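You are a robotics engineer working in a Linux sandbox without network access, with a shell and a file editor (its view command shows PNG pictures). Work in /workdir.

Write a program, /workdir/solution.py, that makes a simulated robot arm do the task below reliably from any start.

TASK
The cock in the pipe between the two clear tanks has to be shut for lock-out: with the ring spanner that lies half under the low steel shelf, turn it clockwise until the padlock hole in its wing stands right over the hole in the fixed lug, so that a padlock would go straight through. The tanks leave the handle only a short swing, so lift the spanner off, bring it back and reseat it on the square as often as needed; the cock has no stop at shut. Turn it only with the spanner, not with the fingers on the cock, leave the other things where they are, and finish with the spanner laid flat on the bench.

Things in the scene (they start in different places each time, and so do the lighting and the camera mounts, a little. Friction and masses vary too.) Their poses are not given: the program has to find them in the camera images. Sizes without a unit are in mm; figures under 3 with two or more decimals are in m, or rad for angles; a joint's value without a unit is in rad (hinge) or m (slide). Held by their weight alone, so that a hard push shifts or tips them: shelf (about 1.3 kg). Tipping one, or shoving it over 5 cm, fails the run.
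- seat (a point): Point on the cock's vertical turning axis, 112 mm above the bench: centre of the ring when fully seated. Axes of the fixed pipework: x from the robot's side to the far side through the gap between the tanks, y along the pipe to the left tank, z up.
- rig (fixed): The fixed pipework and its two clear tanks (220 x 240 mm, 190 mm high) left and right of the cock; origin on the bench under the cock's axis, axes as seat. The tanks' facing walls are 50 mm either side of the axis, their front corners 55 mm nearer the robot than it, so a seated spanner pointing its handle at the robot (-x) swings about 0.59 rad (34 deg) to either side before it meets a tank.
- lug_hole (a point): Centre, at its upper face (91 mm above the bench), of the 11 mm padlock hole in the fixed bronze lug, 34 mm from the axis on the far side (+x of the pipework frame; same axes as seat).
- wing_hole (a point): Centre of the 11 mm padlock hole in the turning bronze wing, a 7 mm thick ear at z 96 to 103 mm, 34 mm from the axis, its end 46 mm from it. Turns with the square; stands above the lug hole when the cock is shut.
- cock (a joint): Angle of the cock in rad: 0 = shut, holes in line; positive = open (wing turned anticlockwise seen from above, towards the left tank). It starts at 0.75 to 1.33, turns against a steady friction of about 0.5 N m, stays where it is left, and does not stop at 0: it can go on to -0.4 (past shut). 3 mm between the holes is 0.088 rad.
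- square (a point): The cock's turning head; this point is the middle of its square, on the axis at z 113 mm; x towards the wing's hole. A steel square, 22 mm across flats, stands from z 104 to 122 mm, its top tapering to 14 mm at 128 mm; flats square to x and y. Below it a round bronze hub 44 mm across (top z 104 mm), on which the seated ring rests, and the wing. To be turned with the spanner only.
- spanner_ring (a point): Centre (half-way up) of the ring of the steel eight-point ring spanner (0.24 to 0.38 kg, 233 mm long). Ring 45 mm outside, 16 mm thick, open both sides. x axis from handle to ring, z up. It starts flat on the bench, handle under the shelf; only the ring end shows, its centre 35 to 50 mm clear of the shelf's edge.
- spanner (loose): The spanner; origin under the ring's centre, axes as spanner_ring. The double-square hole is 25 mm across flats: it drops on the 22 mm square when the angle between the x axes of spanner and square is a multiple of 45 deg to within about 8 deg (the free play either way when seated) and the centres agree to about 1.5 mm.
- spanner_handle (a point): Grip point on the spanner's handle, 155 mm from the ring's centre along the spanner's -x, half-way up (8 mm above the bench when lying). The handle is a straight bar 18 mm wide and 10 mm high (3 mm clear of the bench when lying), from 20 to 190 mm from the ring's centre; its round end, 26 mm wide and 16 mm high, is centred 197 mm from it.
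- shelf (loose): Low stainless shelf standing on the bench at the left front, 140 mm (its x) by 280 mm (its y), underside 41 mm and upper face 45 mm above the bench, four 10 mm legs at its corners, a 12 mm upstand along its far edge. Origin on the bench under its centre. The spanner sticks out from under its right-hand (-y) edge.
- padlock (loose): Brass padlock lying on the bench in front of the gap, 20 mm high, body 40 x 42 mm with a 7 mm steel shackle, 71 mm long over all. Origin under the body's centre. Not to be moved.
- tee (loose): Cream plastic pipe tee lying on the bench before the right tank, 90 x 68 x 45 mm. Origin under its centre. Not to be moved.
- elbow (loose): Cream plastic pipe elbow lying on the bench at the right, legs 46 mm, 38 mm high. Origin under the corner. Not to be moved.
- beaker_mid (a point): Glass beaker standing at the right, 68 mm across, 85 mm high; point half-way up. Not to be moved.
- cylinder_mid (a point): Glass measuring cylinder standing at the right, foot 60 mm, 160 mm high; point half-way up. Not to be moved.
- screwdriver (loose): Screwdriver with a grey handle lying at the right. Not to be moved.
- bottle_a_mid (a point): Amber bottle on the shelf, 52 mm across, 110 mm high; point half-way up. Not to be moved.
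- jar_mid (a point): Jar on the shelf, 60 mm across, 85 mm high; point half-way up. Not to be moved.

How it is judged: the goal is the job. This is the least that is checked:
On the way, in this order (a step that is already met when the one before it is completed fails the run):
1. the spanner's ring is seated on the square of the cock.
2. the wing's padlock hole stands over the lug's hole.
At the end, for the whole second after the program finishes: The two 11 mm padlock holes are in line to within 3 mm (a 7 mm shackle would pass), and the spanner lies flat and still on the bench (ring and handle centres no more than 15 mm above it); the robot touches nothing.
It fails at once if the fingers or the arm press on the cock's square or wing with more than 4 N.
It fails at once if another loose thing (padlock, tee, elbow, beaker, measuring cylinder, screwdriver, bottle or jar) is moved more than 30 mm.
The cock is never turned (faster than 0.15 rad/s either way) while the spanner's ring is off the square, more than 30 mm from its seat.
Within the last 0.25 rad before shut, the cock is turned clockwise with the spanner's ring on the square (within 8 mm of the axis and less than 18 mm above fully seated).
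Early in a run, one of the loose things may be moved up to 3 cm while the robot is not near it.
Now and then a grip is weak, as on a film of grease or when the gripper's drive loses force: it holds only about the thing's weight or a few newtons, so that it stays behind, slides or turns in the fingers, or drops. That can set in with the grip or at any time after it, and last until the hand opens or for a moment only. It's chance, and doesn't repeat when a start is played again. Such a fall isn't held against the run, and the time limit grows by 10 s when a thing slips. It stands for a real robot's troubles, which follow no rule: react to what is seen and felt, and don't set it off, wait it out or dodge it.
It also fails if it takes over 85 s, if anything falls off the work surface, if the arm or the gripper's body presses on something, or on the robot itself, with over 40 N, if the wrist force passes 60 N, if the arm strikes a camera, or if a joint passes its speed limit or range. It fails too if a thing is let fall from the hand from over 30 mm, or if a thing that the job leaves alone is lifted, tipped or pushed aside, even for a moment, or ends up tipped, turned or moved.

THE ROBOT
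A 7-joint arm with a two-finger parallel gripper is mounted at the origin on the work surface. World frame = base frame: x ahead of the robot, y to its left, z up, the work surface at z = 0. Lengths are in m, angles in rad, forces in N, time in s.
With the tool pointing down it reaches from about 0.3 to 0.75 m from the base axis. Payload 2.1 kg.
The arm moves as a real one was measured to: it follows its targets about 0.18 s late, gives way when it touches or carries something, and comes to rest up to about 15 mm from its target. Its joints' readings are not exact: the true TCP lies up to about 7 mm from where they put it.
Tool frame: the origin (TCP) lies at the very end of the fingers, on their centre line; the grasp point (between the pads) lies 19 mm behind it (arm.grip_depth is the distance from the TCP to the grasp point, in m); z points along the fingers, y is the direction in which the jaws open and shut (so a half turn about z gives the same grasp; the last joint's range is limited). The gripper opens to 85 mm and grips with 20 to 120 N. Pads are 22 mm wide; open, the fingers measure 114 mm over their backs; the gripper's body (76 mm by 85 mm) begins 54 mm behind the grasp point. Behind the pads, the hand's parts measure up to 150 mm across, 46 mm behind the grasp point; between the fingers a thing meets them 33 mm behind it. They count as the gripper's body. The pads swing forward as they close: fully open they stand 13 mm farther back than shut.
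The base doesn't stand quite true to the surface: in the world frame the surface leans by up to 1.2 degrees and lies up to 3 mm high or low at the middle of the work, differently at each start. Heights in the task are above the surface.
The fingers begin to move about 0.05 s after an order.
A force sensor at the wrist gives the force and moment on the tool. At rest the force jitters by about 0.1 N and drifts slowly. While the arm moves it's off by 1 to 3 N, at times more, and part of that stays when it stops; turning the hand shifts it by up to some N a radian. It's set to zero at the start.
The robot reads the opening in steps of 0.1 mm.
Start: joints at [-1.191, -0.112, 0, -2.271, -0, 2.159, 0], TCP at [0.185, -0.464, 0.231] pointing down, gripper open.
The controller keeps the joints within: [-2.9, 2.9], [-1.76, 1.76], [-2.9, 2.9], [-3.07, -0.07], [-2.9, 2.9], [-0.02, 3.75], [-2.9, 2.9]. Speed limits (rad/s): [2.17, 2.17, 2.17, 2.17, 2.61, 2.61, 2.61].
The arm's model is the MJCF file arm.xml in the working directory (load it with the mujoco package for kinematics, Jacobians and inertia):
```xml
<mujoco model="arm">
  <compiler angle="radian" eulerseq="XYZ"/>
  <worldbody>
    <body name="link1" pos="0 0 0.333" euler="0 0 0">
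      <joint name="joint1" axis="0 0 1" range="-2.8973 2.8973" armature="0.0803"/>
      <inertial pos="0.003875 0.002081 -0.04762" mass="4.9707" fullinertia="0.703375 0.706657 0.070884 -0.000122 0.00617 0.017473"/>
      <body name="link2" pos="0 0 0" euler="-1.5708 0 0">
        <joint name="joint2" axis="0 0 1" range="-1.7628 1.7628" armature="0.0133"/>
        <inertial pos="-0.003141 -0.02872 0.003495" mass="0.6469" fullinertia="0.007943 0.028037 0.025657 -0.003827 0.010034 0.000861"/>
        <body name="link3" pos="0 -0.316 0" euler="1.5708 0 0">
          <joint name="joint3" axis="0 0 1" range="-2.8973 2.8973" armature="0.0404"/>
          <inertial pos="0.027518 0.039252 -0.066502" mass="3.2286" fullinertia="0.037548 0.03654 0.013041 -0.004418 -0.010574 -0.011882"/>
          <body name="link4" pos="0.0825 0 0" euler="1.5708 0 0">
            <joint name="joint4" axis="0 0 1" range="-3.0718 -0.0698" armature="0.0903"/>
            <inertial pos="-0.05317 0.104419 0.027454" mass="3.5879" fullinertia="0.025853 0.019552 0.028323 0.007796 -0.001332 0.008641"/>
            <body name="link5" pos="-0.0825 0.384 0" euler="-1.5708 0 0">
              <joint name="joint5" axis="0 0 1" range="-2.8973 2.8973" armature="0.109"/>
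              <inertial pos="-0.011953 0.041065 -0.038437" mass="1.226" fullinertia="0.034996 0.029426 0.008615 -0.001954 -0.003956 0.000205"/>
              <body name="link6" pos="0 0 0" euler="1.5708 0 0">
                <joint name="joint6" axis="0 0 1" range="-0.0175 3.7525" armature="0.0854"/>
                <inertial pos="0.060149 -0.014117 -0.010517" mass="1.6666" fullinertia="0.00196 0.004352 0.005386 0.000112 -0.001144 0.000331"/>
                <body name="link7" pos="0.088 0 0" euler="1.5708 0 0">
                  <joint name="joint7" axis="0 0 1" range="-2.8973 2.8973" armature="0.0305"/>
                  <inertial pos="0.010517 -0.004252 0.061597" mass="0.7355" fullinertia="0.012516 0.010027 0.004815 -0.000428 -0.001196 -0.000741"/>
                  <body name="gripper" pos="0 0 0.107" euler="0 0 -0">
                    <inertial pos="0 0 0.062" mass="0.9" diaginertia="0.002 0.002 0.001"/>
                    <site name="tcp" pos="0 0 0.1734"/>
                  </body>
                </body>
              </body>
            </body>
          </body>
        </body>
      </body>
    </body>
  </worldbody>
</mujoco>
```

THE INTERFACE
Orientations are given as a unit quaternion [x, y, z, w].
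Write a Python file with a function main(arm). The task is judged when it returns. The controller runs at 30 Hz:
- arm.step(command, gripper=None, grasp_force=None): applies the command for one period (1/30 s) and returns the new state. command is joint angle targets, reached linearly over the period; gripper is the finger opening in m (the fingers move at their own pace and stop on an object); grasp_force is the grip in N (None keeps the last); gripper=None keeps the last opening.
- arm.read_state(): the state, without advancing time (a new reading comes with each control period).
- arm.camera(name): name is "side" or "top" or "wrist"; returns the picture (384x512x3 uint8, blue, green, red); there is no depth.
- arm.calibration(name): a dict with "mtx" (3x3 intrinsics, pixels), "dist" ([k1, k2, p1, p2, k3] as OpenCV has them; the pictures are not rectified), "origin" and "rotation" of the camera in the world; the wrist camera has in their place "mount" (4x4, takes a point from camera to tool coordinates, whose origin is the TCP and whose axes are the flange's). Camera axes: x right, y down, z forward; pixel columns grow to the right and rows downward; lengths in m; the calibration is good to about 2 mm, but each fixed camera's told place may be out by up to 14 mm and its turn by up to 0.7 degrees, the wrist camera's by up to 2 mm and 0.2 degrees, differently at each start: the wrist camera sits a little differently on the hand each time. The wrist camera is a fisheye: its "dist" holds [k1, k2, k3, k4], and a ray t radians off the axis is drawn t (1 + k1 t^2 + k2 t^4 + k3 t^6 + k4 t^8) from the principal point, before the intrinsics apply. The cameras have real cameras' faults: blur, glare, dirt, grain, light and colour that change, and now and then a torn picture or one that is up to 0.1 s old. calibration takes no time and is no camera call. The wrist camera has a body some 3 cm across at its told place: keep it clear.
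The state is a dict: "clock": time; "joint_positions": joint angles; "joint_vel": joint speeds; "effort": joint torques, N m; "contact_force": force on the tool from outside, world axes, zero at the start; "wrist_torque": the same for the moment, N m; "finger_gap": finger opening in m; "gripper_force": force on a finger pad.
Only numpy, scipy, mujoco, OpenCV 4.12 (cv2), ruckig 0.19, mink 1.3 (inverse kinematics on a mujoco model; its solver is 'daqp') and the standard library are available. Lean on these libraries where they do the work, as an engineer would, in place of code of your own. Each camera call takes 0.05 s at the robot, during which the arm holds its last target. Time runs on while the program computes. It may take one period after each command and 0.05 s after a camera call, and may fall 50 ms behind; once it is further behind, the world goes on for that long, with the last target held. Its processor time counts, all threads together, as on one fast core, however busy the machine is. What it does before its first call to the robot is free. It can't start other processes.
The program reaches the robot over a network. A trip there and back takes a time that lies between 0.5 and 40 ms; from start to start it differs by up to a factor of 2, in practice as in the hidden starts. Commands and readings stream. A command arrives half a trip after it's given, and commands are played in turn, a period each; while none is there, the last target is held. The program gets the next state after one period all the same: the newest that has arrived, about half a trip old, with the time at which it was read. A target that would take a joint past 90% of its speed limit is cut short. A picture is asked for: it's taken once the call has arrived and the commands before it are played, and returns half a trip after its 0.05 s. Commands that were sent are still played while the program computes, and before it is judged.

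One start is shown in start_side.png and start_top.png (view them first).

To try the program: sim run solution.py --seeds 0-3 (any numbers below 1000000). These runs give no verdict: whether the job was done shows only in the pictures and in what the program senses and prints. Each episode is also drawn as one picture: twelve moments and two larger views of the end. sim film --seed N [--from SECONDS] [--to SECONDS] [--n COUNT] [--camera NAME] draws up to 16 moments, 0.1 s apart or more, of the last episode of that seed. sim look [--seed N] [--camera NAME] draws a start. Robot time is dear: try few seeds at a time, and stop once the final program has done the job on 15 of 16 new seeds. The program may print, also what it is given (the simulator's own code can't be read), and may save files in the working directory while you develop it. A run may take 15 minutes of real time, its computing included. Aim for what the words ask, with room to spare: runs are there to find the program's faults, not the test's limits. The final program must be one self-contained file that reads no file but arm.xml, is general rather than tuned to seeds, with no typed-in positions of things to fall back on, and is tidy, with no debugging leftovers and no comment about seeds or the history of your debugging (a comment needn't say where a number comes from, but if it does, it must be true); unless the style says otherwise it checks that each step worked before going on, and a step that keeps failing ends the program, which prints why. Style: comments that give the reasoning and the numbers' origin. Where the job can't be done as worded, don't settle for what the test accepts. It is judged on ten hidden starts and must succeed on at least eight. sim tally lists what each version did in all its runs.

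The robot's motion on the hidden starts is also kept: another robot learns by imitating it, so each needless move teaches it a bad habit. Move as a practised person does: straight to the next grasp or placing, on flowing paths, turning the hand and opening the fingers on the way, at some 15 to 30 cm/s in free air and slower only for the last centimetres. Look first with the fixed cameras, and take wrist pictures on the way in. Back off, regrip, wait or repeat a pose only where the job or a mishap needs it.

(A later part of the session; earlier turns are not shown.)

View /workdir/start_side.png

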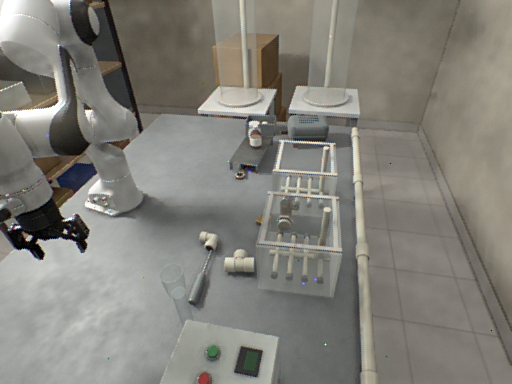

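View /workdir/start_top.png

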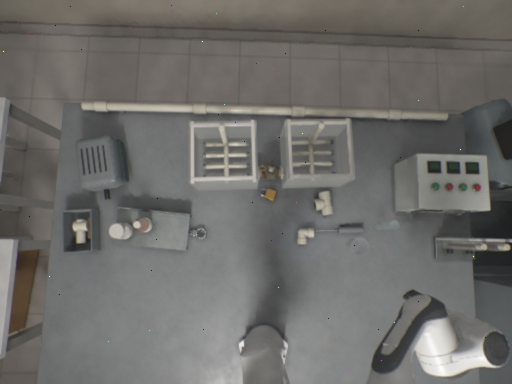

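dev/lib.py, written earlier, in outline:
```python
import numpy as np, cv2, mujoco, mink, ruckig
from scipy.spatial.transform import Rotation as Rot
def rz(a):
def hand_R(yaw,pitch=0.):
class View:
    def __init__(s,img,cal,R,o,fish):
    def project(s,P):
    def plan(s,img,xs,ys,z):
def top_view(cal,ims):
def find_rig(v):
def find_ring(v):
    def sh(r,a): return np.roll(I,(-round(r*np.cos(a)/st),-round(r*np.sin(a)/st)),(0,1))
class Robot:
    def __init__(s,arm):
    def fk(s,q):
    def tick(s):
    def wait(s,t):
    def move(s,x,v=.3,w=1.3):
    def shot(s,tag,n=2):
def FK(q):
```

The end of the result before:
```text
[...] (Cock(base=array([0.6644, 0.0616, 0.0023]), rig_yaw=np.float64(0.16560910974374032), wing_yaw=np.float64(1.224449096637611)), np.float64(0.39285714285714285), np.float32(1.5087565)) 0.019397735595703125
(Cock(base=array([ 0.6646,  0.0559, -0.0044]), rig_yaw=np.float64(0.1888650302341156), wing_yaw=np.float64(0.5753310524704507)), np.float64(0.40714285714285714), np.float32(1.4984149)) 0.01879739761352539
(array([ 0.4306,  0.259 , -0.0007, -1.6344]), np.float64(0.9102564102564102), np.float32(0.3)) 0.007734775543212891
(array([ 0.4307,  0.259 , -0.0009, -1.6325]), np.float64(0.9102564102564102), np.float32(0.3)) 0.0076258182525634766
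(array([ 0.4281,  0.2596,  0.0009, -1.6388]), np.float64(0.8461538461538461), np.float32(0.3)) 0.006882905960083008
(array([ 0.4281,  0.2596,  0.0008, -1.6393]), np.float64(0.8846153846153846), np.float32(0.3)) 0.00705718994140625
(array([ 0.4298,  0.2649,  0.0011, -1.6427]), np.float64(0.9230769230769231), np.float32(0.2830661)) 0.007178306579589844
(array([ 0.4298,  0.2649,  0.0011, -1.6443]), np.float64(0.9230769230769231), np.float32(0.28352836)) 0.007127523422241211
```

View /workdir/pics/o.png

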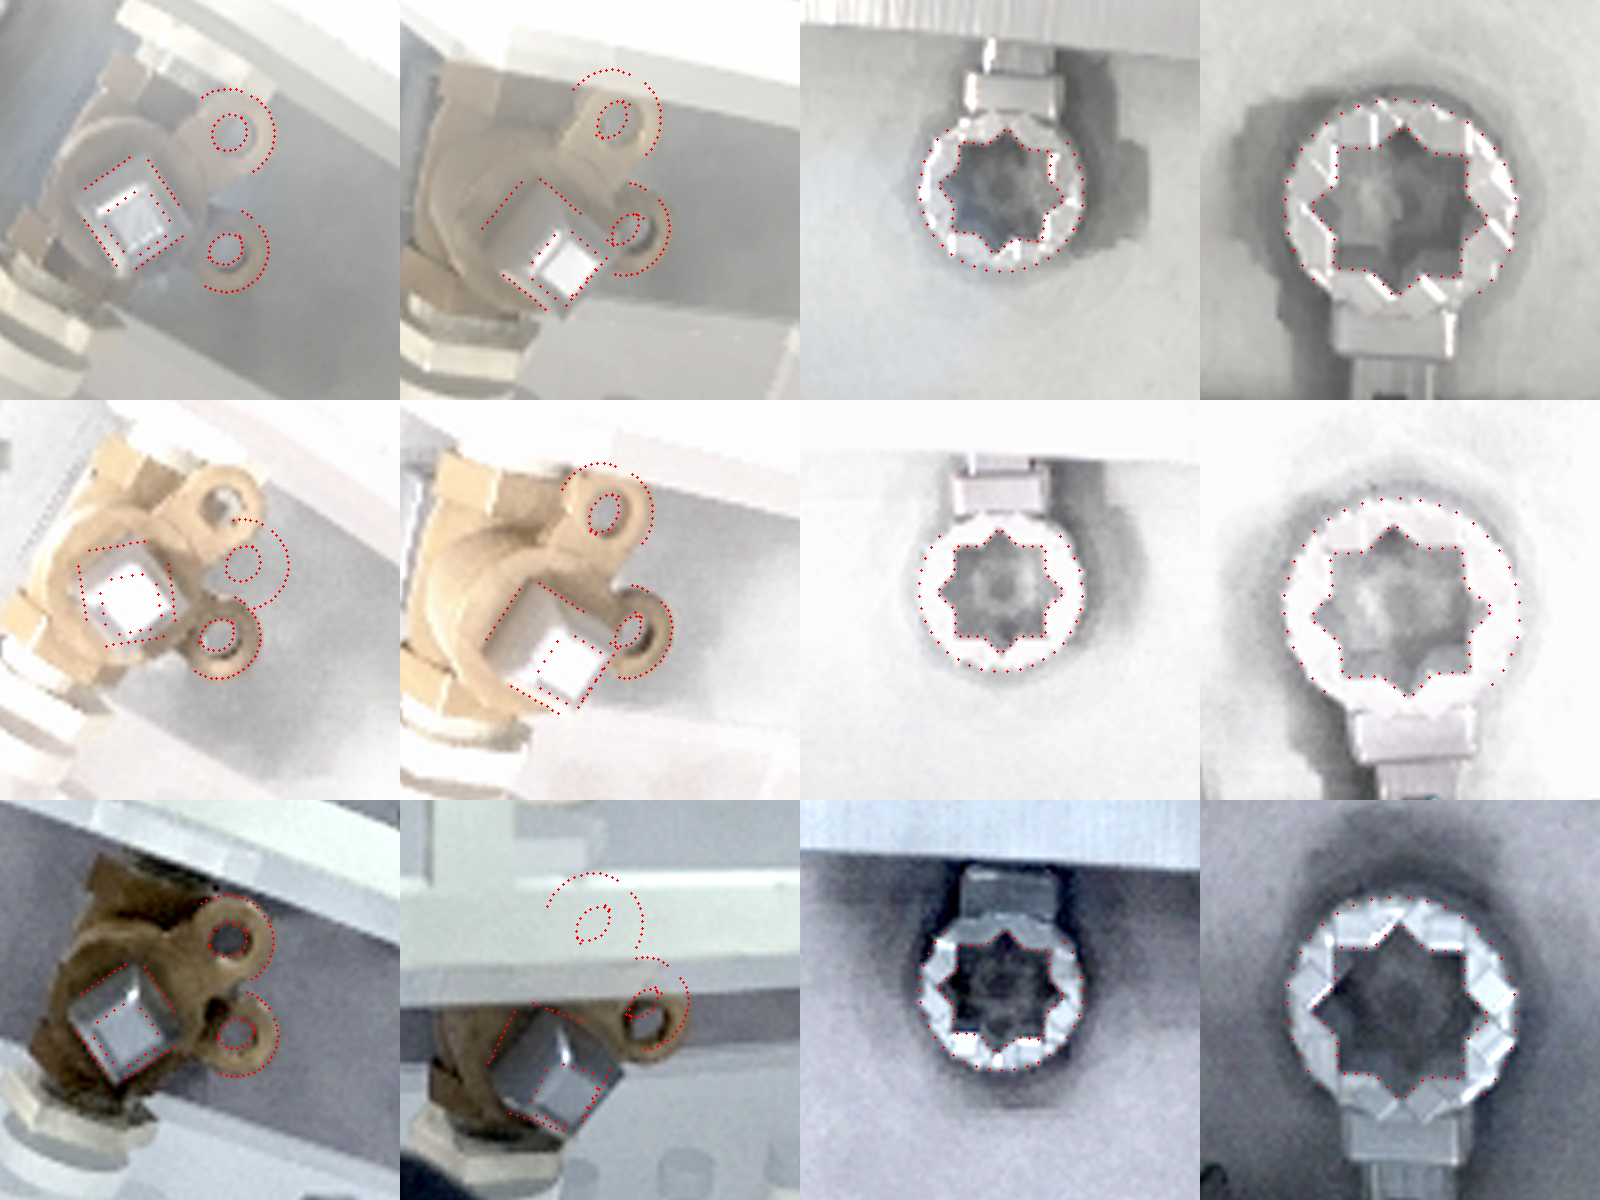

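```bash
cd /workdir; cat > src/c_arm.py <<'E'

# ------------------------------------------------------------------------------- the arm

PERIOD = 1 / 30

# The arm acts as a spring and damper in the joints plus another at the flange, with friction.
# These values reproduce its logged free moves to about 0.2 N m.  Joint 5 hardly moved in those
# logs and is given the friction of joint 6.
JOINT_K, JOINT_D = np.diag([40.0, 30, 50, 25, 35, 25, 10]), np.diag([4.0, 6, 5, 5, 3, 2, 1])
FLANGE_K, FLANGE_D = np.diag([400.0] * 3 + [15] * 3), np.diag([37.0] * 3 + [2] * 3)
DRY_FRICTION = np.array([0.75, 1.1, 0.65, 1.15, 0.5, 0.5, 0.42])
VISCOUS_FRICTION = np.array([1.0, 0.5, 0.8, 1.0, 0.7, 0.7, 0.4])
TORQUE_BIAS = np.array([0, -0.35, -0.3, -0.1, 0, 0.08, -0.12])


class Leg:
    """A straight, jerk-limited displacement of (x, y, z, yaw) from rest to rest."""

    def __init__(self, change, speed, turn_rate):
        self.change, self.time = change, 0.0
        shift, turn = np.linalg.norm(change[:3]) + 1e-6, abs(change[3]) + 1e-6
        request = ruckig.InputParameter(1)
        request.target_position = [1.0]
        request.max_velocity = [min(speed / shift, turn_rate / turn)]
        request.max_acceleration = [min(0.8 / shift, 3.5 / turn)]
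        request.max_jerk = [min(4.0 / shift, 18.0 / turn)]
        self.profile = ruckig.Trajectory(1)
        ruckig.Ruckig(1).calculate(request, self.profile)

    @property
    def time_left(self):
        return self.profile.duration - self.time

    def still_to_go(self):
        return (1 - self.profile.at_time(self.time)[0][0]) * self.change


class Robot:
    """Moves a work point with the hand pointing down, and reads the senses.

    A pose is (x, y, z, yaw) of the work point, which lies `reach` ahead of the TCP: the TCP
    itself for the bare hand, the ring once the spanner is held.  Legs that overlap in time are
    added up, which rounds the corners and lets a correction join a move that is under way.
    """

    def __init__(self, arm):
        self.arm = arm
        self.model = mujoco.MjModel.from_xml_path("arm.xml")
        self.data = mujoco.MjData(self.model)
        self.state = arm.read_state()
        joints = self.state["joint_positions"]
        self.ik = mink.Configuration(self.model, joints)
        self.hand_task = mink.FrameTask("tcp", "site", 1.0, 1.0)
        self.elbow_task = mink.PostureTask(self.model, [0, 0, 0.02, 0, 0, 0, 0])    # elbow up
        self.elbow_task.set_target(np.zeros(7))
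        self.wrist_calibration = arm.calibration("wrist")

        self.reach, self.legs = 0.0, []
        self.goal = self.pose()
        self.planned = deque([joints] * 3, 3)
        self.trim = np.zeros(7)         # integral action, N m
        self.soft = False               # True in contact: the arm's own springs give way
        self.load = 0.0                 # weight carried, N
        self.opening = self.grip_force = None
        self.watch = None               # called every period; may raise Slip

    def tool(self, joints=None):
        self.data.qpos[:] = self.state["joint_positions"] if joints is None else joints
        mujoco.mj_kinematics(self.model, self.data)
        return self.data.site_xpos[0].copy(), self.data.site_xmat[0].reshape(3, 3).copy()

    def pose(self):
        """Where the work point is, by the joints' readings."""
        position, axes = self.tool()
        return np.append(position + self.reach * axes[:, 0], np.arctan2(axes[1, 0], axes[0, 0]))

    def reference(self):
        """Where the work point is meant to be now."""
        return self.goal - sum(leg.still_to_go() for leg in self.legs)

    def set_reach(self, reach):
        self.goal[:3] += (reach - self.reach) * heading(self.goal[3])
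        self.reach = reach

    def tick(self):
        """One control period: the target is set off by what the lag and friction would take."""
        for leg in self.legs:
            leg.time += PERIOD
        self.legs = [leg for leg in self.legs if leg.time_left > 0]
        pose = self.reference()
        self.hand_task.set_target(mink.SE3.from_rotation_and_translation(
            mink.SO3.from_matrix(rot_z(pose[3]) * (1, -1, -1)),
            pose[:3] - self.reach * heading(pose[3])))
        for _ in range(2):
            self.ik.integrate_inplace(
                mink.solve_ik(self.ik, [self.hand_task, self.elbow_task], 1.0, "daqp", 1e-6), 1.0)
        self.planned.append(self.ik.q)
        earlier, last, joints = self.planned
        speed = (joints - last) / PERIOD
        acceleration = np.clip((joints - 2 * last + earlier) / PERIOD ** 2, -5, 5)

        self.tool(joints)
        mujoco.mj_comPos(self.model, self.data)
        mujoco.mj_makeM(self.model, self.data)
        jacobian, inertial = np.zeros((6, 7)), np.zeros(7)
        mujoco.mj_jacBody(self.model, self.data, jacobian[:3], jacobian[3:], self.model.nbody - 1)
        mujoco.mj_mulM(self.model, self.data, inertial, acceleration)
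        stiffness = JOINT_K + jacobian.T @ FLANGE_K @ jacobian
        damping = JOINT_D + np.diag(VISCOUS_FRICTION) + jacobian.T @ FLANGE_D @ jacobian

        # The reading in hand answers to the plan of about three periods ago.
        error = earlier - speed * PERIOD - self.state["joint_positions"]
        if self.soft:
            error[:] = 0
        self.trim = np.clip(self.trim + TRIM_RATE * PERIOD * stiffness @ error,
                            -DRY_FRICTION, DRY_FRICTION)
        torque = (damping @ speed + inertial + TORQUE_BIAS + self.trim + self.load * jacobian[2]
                  + FRIC_SHARE * DRY_FRICTION * np.tanh((speed + LAMBDA * error) / V0))
        self.state = self.arm.step(joints + np.linalg.solve(stiffness, torque) + KP * error,
                                   self.opening, self.grip_force)
        if self.watch:
            self.watch()

    def move(self, position, yaw=None, speed=0.28, turn_rate=1.3, overlap=0.0, until=None):
        """Go to a pose; returns `overlap` seconds early so that the next move can blend in.

        Stops short and returns True as soon as `until()` holds.
        """
        target = np.append(position, self.goal[3] if yaw is None else yaw)
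        self.legs.append(Leg(target - self.goal, speed, turn_rate))
        self.goal = target
        return self.run(overlap, until)

    def run(self, overlap=0.0, until=None):
        while any(leg.time_left > overlap for leg in self.legs):
            self.tick()
            if until and until():
                self.halt()
                return True
        return False

    def halt(self):
        self.goal, self.legs = self.reference(), []

    def wait(self, seconds, until=None):
        for _ in range(round(seconds / PERIOD)):
            self.tick()
            if until and until():
                return True
        return False

    def look(self):
        """A wrist view, placed by the joints' readings around the time it was taken."""
        before = self.state["joint_positions"]
        image = self.arm.camera("wrist")
        self.state = self.arm.read_state()
        position, axes = self.tool((before + self.state["joint_positions"]) / 2)
        mount = self.wrist_calibration["mount"]
        return View(image, self.wrist_calibration, axes @ mount[:3, :3],
                    position + axes @ mount[:3, 3])

    def look_from_top(self):
        """The median of three pictures, which thins the grain and drops a torn one."""
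        calibration = self.arm.calibration("top")
        a, b, c = (self.arm.camera("top") for _ in range(3))
        image = np.maximum(np.minimum(a, b), np.minimum(np.maximum(a, b), c))
        return View(image, calibration, Rotation.from_quat(calibration["rotation"]).as_matrix(),
                    calibration["origin"])

TRIM_RATE, FRIC_SHARE, LAMBDA, V0, KP = 1.5, 0.85, 4, 0.015, 0.5
E
cat > dev/fake.py <<'E'
import numpy as np, mujoco,sys
exec(open('src/a_head.py').read()+open('src/b_vision.py').read()+open('src/c_arm.py').read())
class Fake:
    def __init__(s,delay,fs):
        s.m=m=mujoco.MjModel.from_xml_path('arm.xml');m.opt.gravity[:]=0;m.opt.timestep=1/480;m.opt.noslip_iterations=5;s.d=mujoco.MjData(m)
        m.dof_frictionloss[:]=DRY_FRICTION*fs;m.dof_damping[:]=VISCOUS_FRICTION+np.diag(JOINT_D);s.d.qpos[:]=[-1.191,-.112,0,-2.271,0,2.159,0]
        s.buf=deque([s.d.qpos.copy()]*delay);s.last=s.d.qpos.copy();s.J=np.zeros((6,7))
    def read_state(s):return dict(joint_positions=s.d.qpos.copy())
    def calibration(s,n):return None
    def step(s,q,g,f):
        for i in range(16):
            s.buf.append(s.last+(q-s.last)*(i+1)/16);c=s.buf.popleft();d=s.d;J=s.J
            mujoco.mj_jacBody(s.m,d,J[:3],J[3:],s.m.nbody-1)
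            d.qfrc_applied[:]=(JOINT_K+J.T@FLANGE_K@J)@(c-d.qpos)-J.T@FLANGE_D@J@d.qvel-TORQUE_BIAS*.7;mujoco.mj_step(s.m,d)
        s.last=q.copy();return s.read_state()
np.set_printoptions(precision=1,suppress=True,linewidth=170)
for P in [(1.5,.85,4,.015,.5),(0,.85,4,.015,.5),(1.5,.7,4,.015,0),(1.,.8,3,.02,.3),(2.5,.6,3,.02,.5),(2,.85,2,.02,.5),(1,.85,2,.01,1)]:
  TRIM_RATE, FRIC_SHARE, LAMBDA, V0, KP=P;print(P)
  for delay,fs in ((22,1),(34,.75),(28,1.3)):
    r=Robot(Fake(delay,fs));r.set_reach(.14);o=[]
    for p,y,sp in (((.67,0,.24),.2,.28),((.45,.1,.05),-1.5,.28),((.67,0,.15),.2,.28),((.67,0,.11),.2,.05),((.67,0,.11),-.45,.05)):
        r.move(p,y,sp);r.wait(.2);e=(r.pose()-r.goal)*1e3;r.wait(.3);e2=(r.pose()-r.goal)*1e3;E=[]
        for i in range(30):r.tick();E.append(r.pose()[:3]*1e3)
        o.append([np.linalg.norm(e[:3]),np.linalg.norm(e2[:3]),np.linalg.norm(np.ptp(E,axis=0))])
    print('  ',delay,fs,*np.array(o).T)
E
python dev/fake.py
```

```text
(1.5, 0.85, 4, 0.015, 0.5)
   22 1 [2.3 2.4 1.5 0.7 0.5] [2.1 2.  1.5 0.8 0.4] [1.1 1.  0.9 0.1 0.4]
   34 0.75 [0.6 1.1 1.  0.9 0.3] [0.5 1.1 1.  0.5 0.2] [0.2 0.5 0.2 0.1 0.3]
   28 1.3 [0.7 1.7 1.2 0.9 1.2] [0.6 1.6 0.8 1.  1.1] [0.4 0.6 0.7 0.6 0.6]
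(0, 0.85, 4, 0.015, 0.5)
   22 1 [0.5 1.1 0.6 0.1 0.8] [0.5 1.  0.4 0.1 0.7] [0.1 0.1 0.3 0.  0.2]
   34 0.75 [0.6 1.4 0.7 0.9 0.6] [0.5 1.3 0.7 0.5 0.5] [0.2 0.1 0.1 0.  0.1]
   28 1.3 [1.2 2.5 1.  0.7 1.8] [1.1 2.4 0.9 0.7 1.6] [0.2 0.3 0.4 0.1 0.5]
(1.5, 0.7, 4, 0.015, 0)
   22 1 [3.4 3.5 2.3 1.8 1.5] [2.4 2.2 1.5 1.8 0.8] [1.6 1.2 1.1 0.8 0.4]
   34 0.75 [2.  1.7 0.8 1.  0.7] [1.7 1.4 1.1 1.  0.6] [1.1 0.5 0.7 0.1 0.2]
   28 1.3 [1.1 2.7 3.6 3.9 3.2] [1.  1.6 1.7 3.4 1.3] [0.8 0.9 1.3 2.7 0.8]
(1.0, 0.8, 3, 0.02, 0.3)
   22 1 [2.7 3.  1.5 0.8 1.1] [2.6 2.8 1.4 0.8 0.9] [0.9 1.1 0.5 0.2 0.5]
   34 0.75 [1.5 1.  0.9 0.8 0.4] [1.4 1.  0.8 0.8 0.4] [0.6 0.2 0.4 0.  0.1]
   28 1.3 [1.2 2.3 1.  1.9 2. ] [1.1 2.2 0.8 1.9 1.7] [0.6 0.6 0.7 0.8 0.8]
(2.5, 0.6, 3, 0.02, 0.5)
   22 1 [2.3 2.3 1.5 1.2 0.9] [1.6 1.7 0.8 1.2 1. ] [1.4 1.  1.  0.7 0.7]
   34 0.75 [1.7 1.4 0.9 1.1 0.8] [1.5 1.4 0.9 1.1 0.6] [1.1 1.  0.6 0.7 0.6]
   28 1.3 [0.6 1.8 1.7 1.9 1.2] [0.6 1.6 0.5 2.  1. ] [0.5 1.  0.7 1.2 0.7]
(2, 0.85, 2, 0.02, 0.5)
   22 1 [2.3 2.4 1.7 1.2 0.6] [2.2 2.2 1.7 1.2 0.6] [1.4 1.3 1.5 0.7 0.7]
   34 0.75 [1.3 0.7 0.8 1.  0.7] [1.  0.7 0.5 0.9 0.6] [0.7 0.3 0.4 0.6 0.5]
   28 1.3 [0.7 1.6 1.4 1.2 1.6] [0.6 1.5 1.4 1.2 1.5] [0.3 0.7 1.4 0.8 1.2]
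(1, 0.85, 2, 0.01, 1)
   22 1 [1.7 1.7 0.6 0.5 0.3] [1.6 1.7 0.5 0.5 0.3] [0.5 0.5 0.3 0.  0.1]
   34 0.75 [0.2 1.3 1.4 0.9 0.3] [0.4 0.9 1.4 0.2 0.2] [0.  0.1 0.4 0.2 0.3]
   28 1.3 [0.8 1.1 0.8 0.6 1.2] [0.7 1.  0.8 0.6 0.8] [0.2 0.2 0.3 0.3 0.6]
```

```bash
cd /workdir; python - <<'E'
s=open('src/c_arm.py').read()
s=s.replace("""        self.trim = np.clip(self.trim + TRIM_RATE * PERIOD * stiffness @ error,
                            -DRY_FRICTION, DRY_FRICTION)
""","""        if abs(speed).max() < 0.1:      # at speed the error is mostly a matter of timing
            self.trim = np.clip(self.trim + TRIM_RATE * PERIOD * stiffness @ error,
                                -DRY_FRICTION / 2, DRY_FRICTION / 2)
""").replace("1.5, 0.85, 4, 0.015, 0.5","1.5, 0.85, 3, 0.012, 0.7")
open('src/c_arm.py','w').write(s)
E
cat > dev/probe2.py <<'E'
import pickle
exec(open('src/a_head.py').read()+open('src/b_vision.py').read()+open('src/c_arm.py').read())
def main(arm):
    r=Robot(arm);top=r.look_from_top();_,rig,yaw=find_rig(top)
    c,p=top.plan(np.array([.42,.25,.016]),.14,.2,.002);ring=p[peak(ring_score(c,.002))]*(1,1,0)
    log=[];shots=[]
    r.watch=lambda:log.append((r.reference(),r.pose(),r.state))
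    M=r.wrist_calibration['mount']
    def cam_at(tag,c,z,y):
        off=(rot_z(y)*(1,-1,-1))@M[:3,3];r.move(np.r_[c[:2]-off[:2],z],y);r.wait(.35)
        v=r.look();shots.append((tag,v.image.astype(np.uint8),r.state,len(log)));return v
    v=cam_at('c',rig,.235,-1.2)
    ck=measure_cock(v,Cock(rig,yaw,0),.045,np.arange(.7,1.45,.07),True)[0];ring=ring+(ck.base-rig)*(1,1,0);rig=ck.base
    for dx,z,y in ((-.03,.225,-.6),(-.03,.225,.1),(-.08,.225,.1),(-.03,.225,.9),(-.01,.225,1.57),(-.01,.3,-1.57),(-.01,.225,-1.57),(-.08,.225,-1.4)):
        cam_at('c',rig+dx*heading(yaw),z,y)
    for dx,dy,z,y in ((0,0,.2,-1.57),(0,0,.1,-1.57),(0,0,.17,-1.57),(.05,0,.1,-1.57),(-.07,0,.1,-1.57),(0,-.03,.1,-1.57),(0,.04,.1,-1.57),(0,0,.1,-.8),(0,0,.1,0),(0,0,.18,0),(0,0,.1,.8),(0,0,.1,1.57),(0,0,.18,1.57),(0,0,.1,0),(0,0,.1,-1.57)):
        cam_at('r',ring+(dx,dy,0),z,y)
    pickle.dump(dict(log=log,shots=shots,cal=r.wrist_calibration,rig=rig,yaw=yaw,ring=ring),open('data/p2_%d.pkl'%(rig[0]*1e6),'wb'))
E
sim run dev/probe2.py --seeds 3-5
cat > dev/t3.py <<'E'
import sys,pickle,glob,time;sys.path.insert(0,'dev')
from lib import FK
exec(open('src/a_head.py').read()+open('src/b_vision.py').read())
np.set_printoptions(precision=1,suppress=True,linewidth=170)
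def wv(im,st,cal):
    p,R=FK(st['joint_positions']);M=cal['mount'];return View(im,cal,R@M[:3,:3],p+R@M[:3,3])
for f in sorted(glob.glob('data/p2*')):
    d=pickle.load(open(f,'rb'));print(f)
    for tag,im,st,n in d['shots']:
        v=wv(im,st,d['cal']);ref,pose,_=d['log'][n-1]
        if tag=='c':
            c,sh,sc=measure_cock(v,Cock(d['rig'],d['yaw'],0),.045,np.arange(.7,1.45,.07),True);o=np.r_[c.base-d['rig'],c.rig_yaw,c.angle]
        else:
            o,sh,sc=measure_ring(v,d['ring'],.06,-1.57);o[:3]-=d['ring']
        print(tag,ref*100,'err',(pose-ref)*1e3,o*1e3,round(sh,2),'F',st['contact_force'],st['wrist_torque']*100)
E
python dev/t3.py
```

```text
seed 3: ran (40.83 s, 0.12 s of it while the program computed)
  peaks (forces smoothed over 0.04 s; joint_speed as a share of its limit): {'wrist_N': 1.72, 'joint_speed': 0.59}
seed 4: ran (40.91 s)
  peaks (forces smoothed over 0.04 s; joint_speed as a share of its limit): {'wrist_N': 1.72, 'joint_speed': 0.58}
seed 5: ran (40.83 s)
  peaks (forces smoothed over 0.04 s; joint_speed as a share of its limit): {'wrist_N': 1.75, 'joint_speed': 0.59}
seed 3 drawn, picture: /workdir/pics/film_15_3.png
seed 4 drawn, picture: /workdir/pics/film_15_4.png
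seed 5 drawn, picture: /workdir/pics/film_15_5.png
3 run
data/p2_641913.pkl
c [  63.8  -13.9   23.5 -120. ] err [ 0.2  0.  -0.3  1.8] [ -0.   -0.    0.3 -37.5 786.9] 0.82 F [-0.2  0.  -0.2] [ 0.8 -3.4  0.2]
c [ 65.7 -12.1  22.5 -60. ] err [-0.5 -0.1  0.5 -2.2] [ -0.2   1.9  -2.3 -41.5 796.9] 0.72 F [-0.8  0.3  0. ] [-2.5  0.8  0.4]
c [68.2 -7.9 22.5 10. ] err [-0.2  0.1  0.4 -1.2] [ -2.5   4.2  -0.7 -45.7 788.4] 0.69 F [-1.5  0.2 -0.3] [-8.4  1.1  0.5]
c [63.2 -8.  22.5 10. ] err [-0.9  0.3 -0.1 -4.5] [ -0.6   1.6  -4.6 -42.9 816.4] 0.79 F [-1.5 -0.2 -0. ] [-11.6  -0.9  -0. ]
c [67.  -2.5 22.5 90. ] err [ 0.3 -0.1 -0.3  1.6] [ -5.9   4.3   1.2 -44.4 790.3] 0.78 F [-2.3 -0.9 -0.3] [-15.2  -4.1   0.6]
c [ 65.2   0.3  22.5 157. ] err [ 1.  -0.4 -0.3  0.6] [ -7.9   3.4   2.7 -37.3 794.3] 0.79 F [-2.1 -1.6 -0.1] [-14.1 -10.2   1.5]
c [  61.2  -13.4   30.  -157. ] err [ 0.   0.4 -1.2  0.8] [ -0.2  -2.9   1.5 -43.  794.3] 0.79 F [ 0.1 -0.5 -0.2] [ 0.  -6.4  0.7]
c [  61.2  -13.4   22.5 -157. ] err [1.  0.2 1.4 0.8] [ -0.5  -1.3   1.3 -34.6 782.9] 0.76 F [ 0.1 -0.4 -0.4] [ 1.1 -5.5  0.2]
c [  55.4  -13.8   22.5 -140. ] err [-1.8  0.2 -0.4 -1. ] [  2.1  -4.3  -4.6 -39.9 813.5] 0.76 F [ 0.2 -0.2 -0.2] [ 3.5 -5.1 -0.8]
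r [  42.    16.6   20.  -157. ] err [ 1.4 -0.4 -0.3  1.8] [    4.4     0.9    -6.1 -1603.1] 0.77 F [ 0.4 -0.8 -0.1] [ 3.1 -8.1  0.2]
r [  42.    16.6   10.  -157. ] err [ 1.5 -0.4  0.2  1.8] [    2.7     2.7    -6.6 -1588.3] 0.85 F [ 0.4 -0.5 -0.3] [ 2.8 -4.6  0.7]
r [  42.    16.6   17.  -157. ] err [-1.3 -1.4 -0.9  2. ] [    1.5     4.5     1.5 -1320.6] 0.37 F [ 0.3 -0.3 -0.1] [ 4.  -6.6  0.3]
r [  47.    16.6   10.  -157. ] err [ 0.9  1.2  0.7 -5.4] [    1.9     4.8    -5.7 -1586.8] 0.82 F [ 0.3 -0.6 -0.4] [ 1.9 -6.3  0. ]
r [  35.    16.6   10.  -157. ] err [-0.9 -0.8  0.4  2.9] [    3.2     0.1    -2.6 -1590.6] 0.85 F [ 0.5 -0.2 -0.1] [ 3.6 -7.5  0.9]
r [  42.    13.6   10.  -157. ] err [ 0.6  0.6 -0.7 -5. ] [    4.2     2.9    -4.1 -1575.5] 0.85 F [ 0.4 -0.1 -0.3] [ 4.6 -6.2  1.2]
r [  42.    20.6   10.  -157. ] err [-0.3 -0.1 -0.3  3.1] [    0.9     2.5    -4.2 -1594.2] 0.78 F [ 0.3 -0.4  0.1] [ 4.  -8.2 -0.8]
r [ 47.3  17.2  10.  -80. ] err [-0.3  0.2  1.  -0.3] [    3.5     6.     -7.4 -1554. ] 0.77 F [-0.7  0.2 -0.3] [ 0.7 -0.3  0.4]
r [50.8 21.5 10.   0. ] err [ 0.2 -0.4  0.6 -1.1] [    1.      8.3    -5.5 -1568. ] 0.79 F [-1.2  0.1 -0.1] [-6.9 -0.2 -0.6]
r [50.8 21.5 18.   0. ] err [-0.6 -0.8 -0.4 -1.1] [    1.      9.8     3.4 -2016.7] 0.42 F [-1.3  0.1 -0.2] [-6.5 -1.6  0. ]
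r [50.2 27.  10.  80. ] err [ 0.1 -0.1  0.2 -0.1] [   -4.2    11.7     0.5 -1244.8] 0.37 F [-2.  -0.4 -0. ] [-10.7  -4.9   0.8]
r [ 46.   30.3  10.  157. ] err [ 1.1  0.3 -0.5 -0.2] [   -5.1     7.1    -4.  -1585.8] 0.79 F [-1.9 -1.4 -0. ] [-11.6  -9.7   0.5]
r [ 46.   30.3  18.  157. ] err [-0.6 -0.7 -0.6 -0.3] [   -5.9    10.4    -0.3 -1188.1] 0.28 F [-1.9 -1.3 -0. ] [-12.5 -11.6   1.4]
r [50.8 21.5 10.   0. ] err [0.7 0.5 0.2 0.4] [    0.9     8.2    -5.2 -1586.4] 0.77 F [-1.4  0.4  0. ] [-5.6  1.4 -0.2]
r [  42.    16.6   10.  -157. ] err [-0.4  0.4 -1.   0.4] [    2.9     2.7    -6.6 -1590.7] 0.83 F [ 0.4  0.1 -0. ] [ 3.9 -6.7  0.7]
data/p2_689098.pkl
c [  68.2   -2.7   23.5 -120. ] err [ 0.3 -0.1 -0.4  1.8] [  0.1  -0.   -0.7 -80.  801.9] 0.68 F [-0.  -0.4 -0.2] [-2.5 -4.5 -0.7]
c [ 70.4  -1.6  22.5 -60. ] err [-0.3 -0.4  0.7 -2.3] [  -1.9    2.6    2.1 -103.4  802.2] 0.75 F [-1.  -0.7  0.1] [-10.1   4.2   4.8]
c [72.9  2.6 22.5 10. ] err [-0.3  0.3  0.4 -1.1] [ -4.2   3.4  -0.3 -83.1 794.7] 0.79 F [-1.5 -2.4 -0.1] [-23.4   6.6  12.5]
c [67.9  2.9 22.5 10. ] err [-1.2 -0.1 -0.4  4.1] [ -5.3   1.1   3.9 -93.4 788.4] 0.72 F [-1.4 -2.4 -0.1] [-24.8   4.9  12.4]
c [71.7  8.  22.5 90. ] err [ 0.4  0.1 -0.1 -2.6] [ -8.2   2.6   2.2 -86.8 784.2] 0.76 F [-0.9 -4.5  0.1] [-41.4  -3.1  17.6]
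c [ 69.9  10.6  22.5 157. ] err [ 1.  -0.2 -0.2 -1.5] [ -8.7   1.   -1.7 -89.  804.6] 0.64 F [ 1.  -5.1 -0. ] [-43.6 -19.4  19.4]
c [  65.9   -3.    30.  -157. ] err [ 1.   0.5 -0.4 -0.4] [  1.4  -3.2  -4.5 -69.8 799.4] 0.66 F [ 1.1 -0.1 -0. ] [  0.9 -13.5  -3.4]
c [  65.9   -3.    22.5 -157. ] err [-0.   0.5  0.1 -0.4] [  0.6  -1.5  -0.8 -66.9 794.5] 0.6 F [ 1.1 -0.1 -0. ] [  1.5 -12.6  -3.3]
c [  60.1   -2.8   22.5 -140. ] err [-1.7  0.8 -0.2 -0.6] [ -1.   -3.6   5.  -86.2 778.3] 0.66 F [ 1.  -0.  -0.1] [  0.9 -11.   -2.1]
r [  41.9   16.9   20.  -157. ] err [ 1.2 -1.2 -0.3  1.6] [    1.      0.1    -2.1 -1728.6] 0.76 F [ 1.1 -0.4 -0.1] [  2.3 -13.1  -3.8]
r [  41.9   16.9   10.  -157. ] err [ 1.5 -0.6  0.   2.4] [   -0.8     1.4    -2.1 -1728.1] 0.87 F [ 1.2 -0.1  0.2] [  4.2 -13.1  -3. ]
r [  41.9   16.9   17.  -157. ] err [-1.1 -1.4 -0.8  1.8] [   27.2   -11.6    -3.1 -1787.7] 0.49 F [ 1.1 -0.1  0.2] [  3.9 -13.6  -3.7]
r [  46.9   16.9   10.  -157. ] err [ 1.   1.1  0.7 -5.6] [   -1.3     4.1    -2.8 -1683.5] 0.6 F [ 1.2 -0.  -0.1] [  3.6 -12.7  -2.6]
r [  34.9   16.9   10.  -157. ] err [-0.8 -0.8  0.4  2.7] [    0.4    -1.3    -0.4 -1726.4] 0.95 F [1.1 0.1 0. ] [  3.7 -13.3  -2.9]
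r [  41.9   13.9   10.  -157. ] err [ 0.6  0.5 -0.7 -5.1] [    0.7     1.7    -0.2 -1718.9] 0.87 F [ 1.3 -0.1 -0. ] [  1.4 -12.9  -2.9]
r [  41.9   20.9   10.  -157. ] err [-0.4  0.2 -0.4  3.7] [   -2.8     1.2    -0.6 -1732.9] 0.85 F [ 1.1  0.  -0.1] [  5.3 -14.3  -3.4]
r [ 47.2  17.5  10.  -80. ] err [-0.3  0.2  1.  -0.5] [   -2.      9.9    -1.1 -1295.8] 0.38 F [-0.7 -0.5 -0.2] [-2.6  3.6  3.1]
r [50.7 21.8 10.   0. ] err [ 0.2 -0.4  0.6 -1.1] [   21.1    -4.8     1.6 -1409.2] 0.47 F [-1.6 -2.5 -0.4] [-23.3   7.2  11.1]
r [50.7 21.8 18.   0. ] err [-0.6 -0.7 -0.4 -1.2] [   -7.7    10.2    -1.1 -1260.9] 0.36 F [-1.3 -2.3  0.1] [-20.3   4.5  10.7]
r [50.1 27.3 10.  80. ] err [ 0.1 -0.   0.2 -0.1] [   16.8    -6.      4.3 -1618.6] 0.37 F [-1.  -4.2  0. ] [-37.   -1.6  17.8]
r [ 45.9  30.6  10.  157. ] err [ 1.   0.4 -0.5 -0.2] [   17.     -9.8    -4.3 -1628.3] 0.42 F [ 0.7 -5.2 -0.2] [-42.1 -17.5  18.5]
r [ 45.9  30.6  18.  157. ] err [-0.6 -0.7 -0.6 -0.2] [   -9.8     6.1    -4.5 -1416.1] 0.4 F [ 0.5 -4.9 -0. ] [-41.5 -17.8  18.2]
r [50.7 21.8 10.   0. ] err [0.7 0.5 0.2 0.4] [   -6.1    10.1    -0.2 -1358.9] 0.33 F [-1.9 -2.2 -0.2] [-20.6   9.9  12.2]
r [  41.9   16.9   10.  -157. ] err [-0.4  0.5 -1.   0.5] [   22.4   -14.4     3.1 -1885.3] 0.29 F [ 1.3  0.  -0. ] [  3.8 -14.5  -3.1]
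data/p2_697289.pkl
c [  68.2   -7.5   23.5 -120. ] err [ 0.3 -0.  -0.3  1.9] [   0.    -0.    -0.2 -138.9 1100.9] 0.76 F [ 0.3  0.2 -0.2] [-0.2 -3.6 -0.5]
c [ 71.3  -6.7  22.5 -60. ] err [-0.3 -0.5  0.8 -2.3] [  -0.4    2.3    0.1 -144.3 1109. ] 0.79 F [ 1.5 -1.2  0.2] [-8.6 -5.2  0.9]
c [73.7 -2.5 22.5 10. ] err [-0.3  0.4  0.4 -1.1] [  -2.7    4.5    0.2 -146.5 1112.2] 0.8 F [ 3.7 -1.3 -0. ] [-14.2 -14.1   3.8]
c [68.8 -2.  22.5 10. ] err [-1.2 -0.1 -0.5  3. ] [  -0.1    1.7   -3.  -148.8 1138.4] 0.79 F [ 3.7 -1.1  0. ] [-12.8 -14.1   3.7]
c [72.5  2.9 22.5 90. ] err [ 0.4  0.2 -0.2 -2.1] [  -5.8    4.2    1.3 -143.8 1110.7] 0.79 F [ 5.5 -0.1  0.1] [-13.1 -23.8   6.5]
c [ 70.7   5.4  22.5 157. ] err [ 0.9 -0.3 -0.3 -1.3] [  -7.9    3.6    3.4 -146.5 1109.3] 0.77 F [5.6 2.3 0.1] [ -6.9 -30.6   6.7]
c [  66.7   -8.2   30.  -157. ] err [ 0.1  0.5 -0.8 -0.2] [   0.3   -2.2    0.1 -154.1 1124.6] 0.75 F [-0.4  1.   0.1] [ 5.  -5.1 -0.5]
c [  66.7   -8.2   22.5 -157. ] err [ 0.8  0.5  1.2 -0.2] [  -0.3   -0.4    0.8 -155.8 1123.5] 0.69 F [-0.3  1.1 -0.2] [ 4.  -3.4 -1.4]
c [  61.    -7.8   22.5 -140. ] err [-1.7  0.6 -0.5 -0.8] [   3.4   -3.6   -4.6 -153.  1135.6] 0.71 F [-0.4  0.2  0.3] [ 2.6 -3.6  0.6]
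r [  43.7   19.1   20.  -157. ] err [ 1.6 -0.8 -0.6  1.9] [    0.6     2.3    -4.4 -1566.3] 0.91 F [-0.4  0.9  0.1] [ 7.8 -5.3 -0.8]
r [  43.7   19.1   10.  -157. ] err [ 1.6 -0.7  0.1  2.1] [   -1.3     3.8    -2.8 -1564.2] 0.87 F [-0.6  1.3 -0. ] [ 6.3 -4.7 -0.5]
r [  43.7   19.1   17.  -157. ] err [-1.2 -1.4 -0.8  1.9] [    0.2     2.8    -3.1 -1552.3] 0.87 F [-0.6  1.1  0.4] [ 7.1 -4.7 -0.2]
r [  48.7   19.1   10.  -157. ] err [ 1.   1.1  0.7 -5.6] [   -2.      5.7    -0.7 -1559.8] 0.85 F [-0.4  1.3 -0.1] [ 7.9 -4.2 -0.2]
r [  36.7   19.1   10.  -157. ] err [-0.7 -0.8  0.4  2.7] [   -0.5     1.3     1.3 -1553.2] 0.88 F [-0.4  1.1  0.1] [ 8.4 -5.3 -1.3]
r [  43.7   16.1   10.  -157. ] err [ 0.5  0.5 -0.7 -5.1] [    0.3     4.1    -1.1 -1549.9] 0.91 F [-0.7  1.1  0.1] [ 6.8 -4.8 -0.4]
r [  43.7   23.1   10.  -157. ] err [-0.4  0.1 -0.4  3.6] [   -3.      3.6     0.9 -1565.5] 0.79 F [-0.4  0.9  0.2] [ 7.7 -6.6 -1.2]
r [ 49.1  19.6  10.  -80. ] err [-0.4  0.2  1.  -0.5] [   -0.8     6.5    -2.9 -1559.5] 0.81 F [ 0.8 -1.   0.1] [-4.2 -3.9  0.8]
r [52.6 23.9 10.   0. ] err [ 0.2 -0.4  0.6 -1.1] [   -3.2     8.9    -2.5 -1554.6] 0.87 F [ 3.2 -1.4  0.1] [-10.7 -11.9   3.9]
r [52.6 23.9 18.   0. ] err [-0.5 -0.8 -0.5 -1.1] [   -1.6     7.8    -3.  -1556.7] 0.82 F [ 3.5 -1.2 -0. ] [-10.  -14.2   2.4]
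r [51.9 29.4 10.  80. ] err [ 0.  -0.   0.  -0.1] [   -6.6     9.3    -2.8 -1557.7] 0.87 F [5.1 0.2 0. ] [ -9.5 -21.4   7.3]
r [ 47.7  32.7  10.  157. ] err [ 1.1  0.4 -0.4 -0.2] [   -8.9     7.5    -1.3 -1549.4] 0.91 F [5.6 2.2 0. ] [ -2.8 -29.1   7.3]
r [ 47.7  32.7  18.  157. ] err [-0.7 -0.8 -0.8 -0.2] [   -7.4     6.9    -2.5 -1557.1] 0.9 F [ 5.9  2.4 -0. ] [ -2.2 -31.8   7.7]
r [52.6 23.9 10.   0. ] err [0.7 0.6 0.3 0.4] [   -3.3     8.9    -2.2 -1555. ] 0.82 F [ 3.2 -1.2 -0. ] [-11.6 -12.5   3.6]
r [  43.7   19.1   10.  -157. ] err [-0.5  0.5 -1.   0.5] [   -1.      3.7    -2.8 -1561.4] 0.9 F [-0.2  1.1  0.1] [ 7.7 -4.4 -0.9]
```

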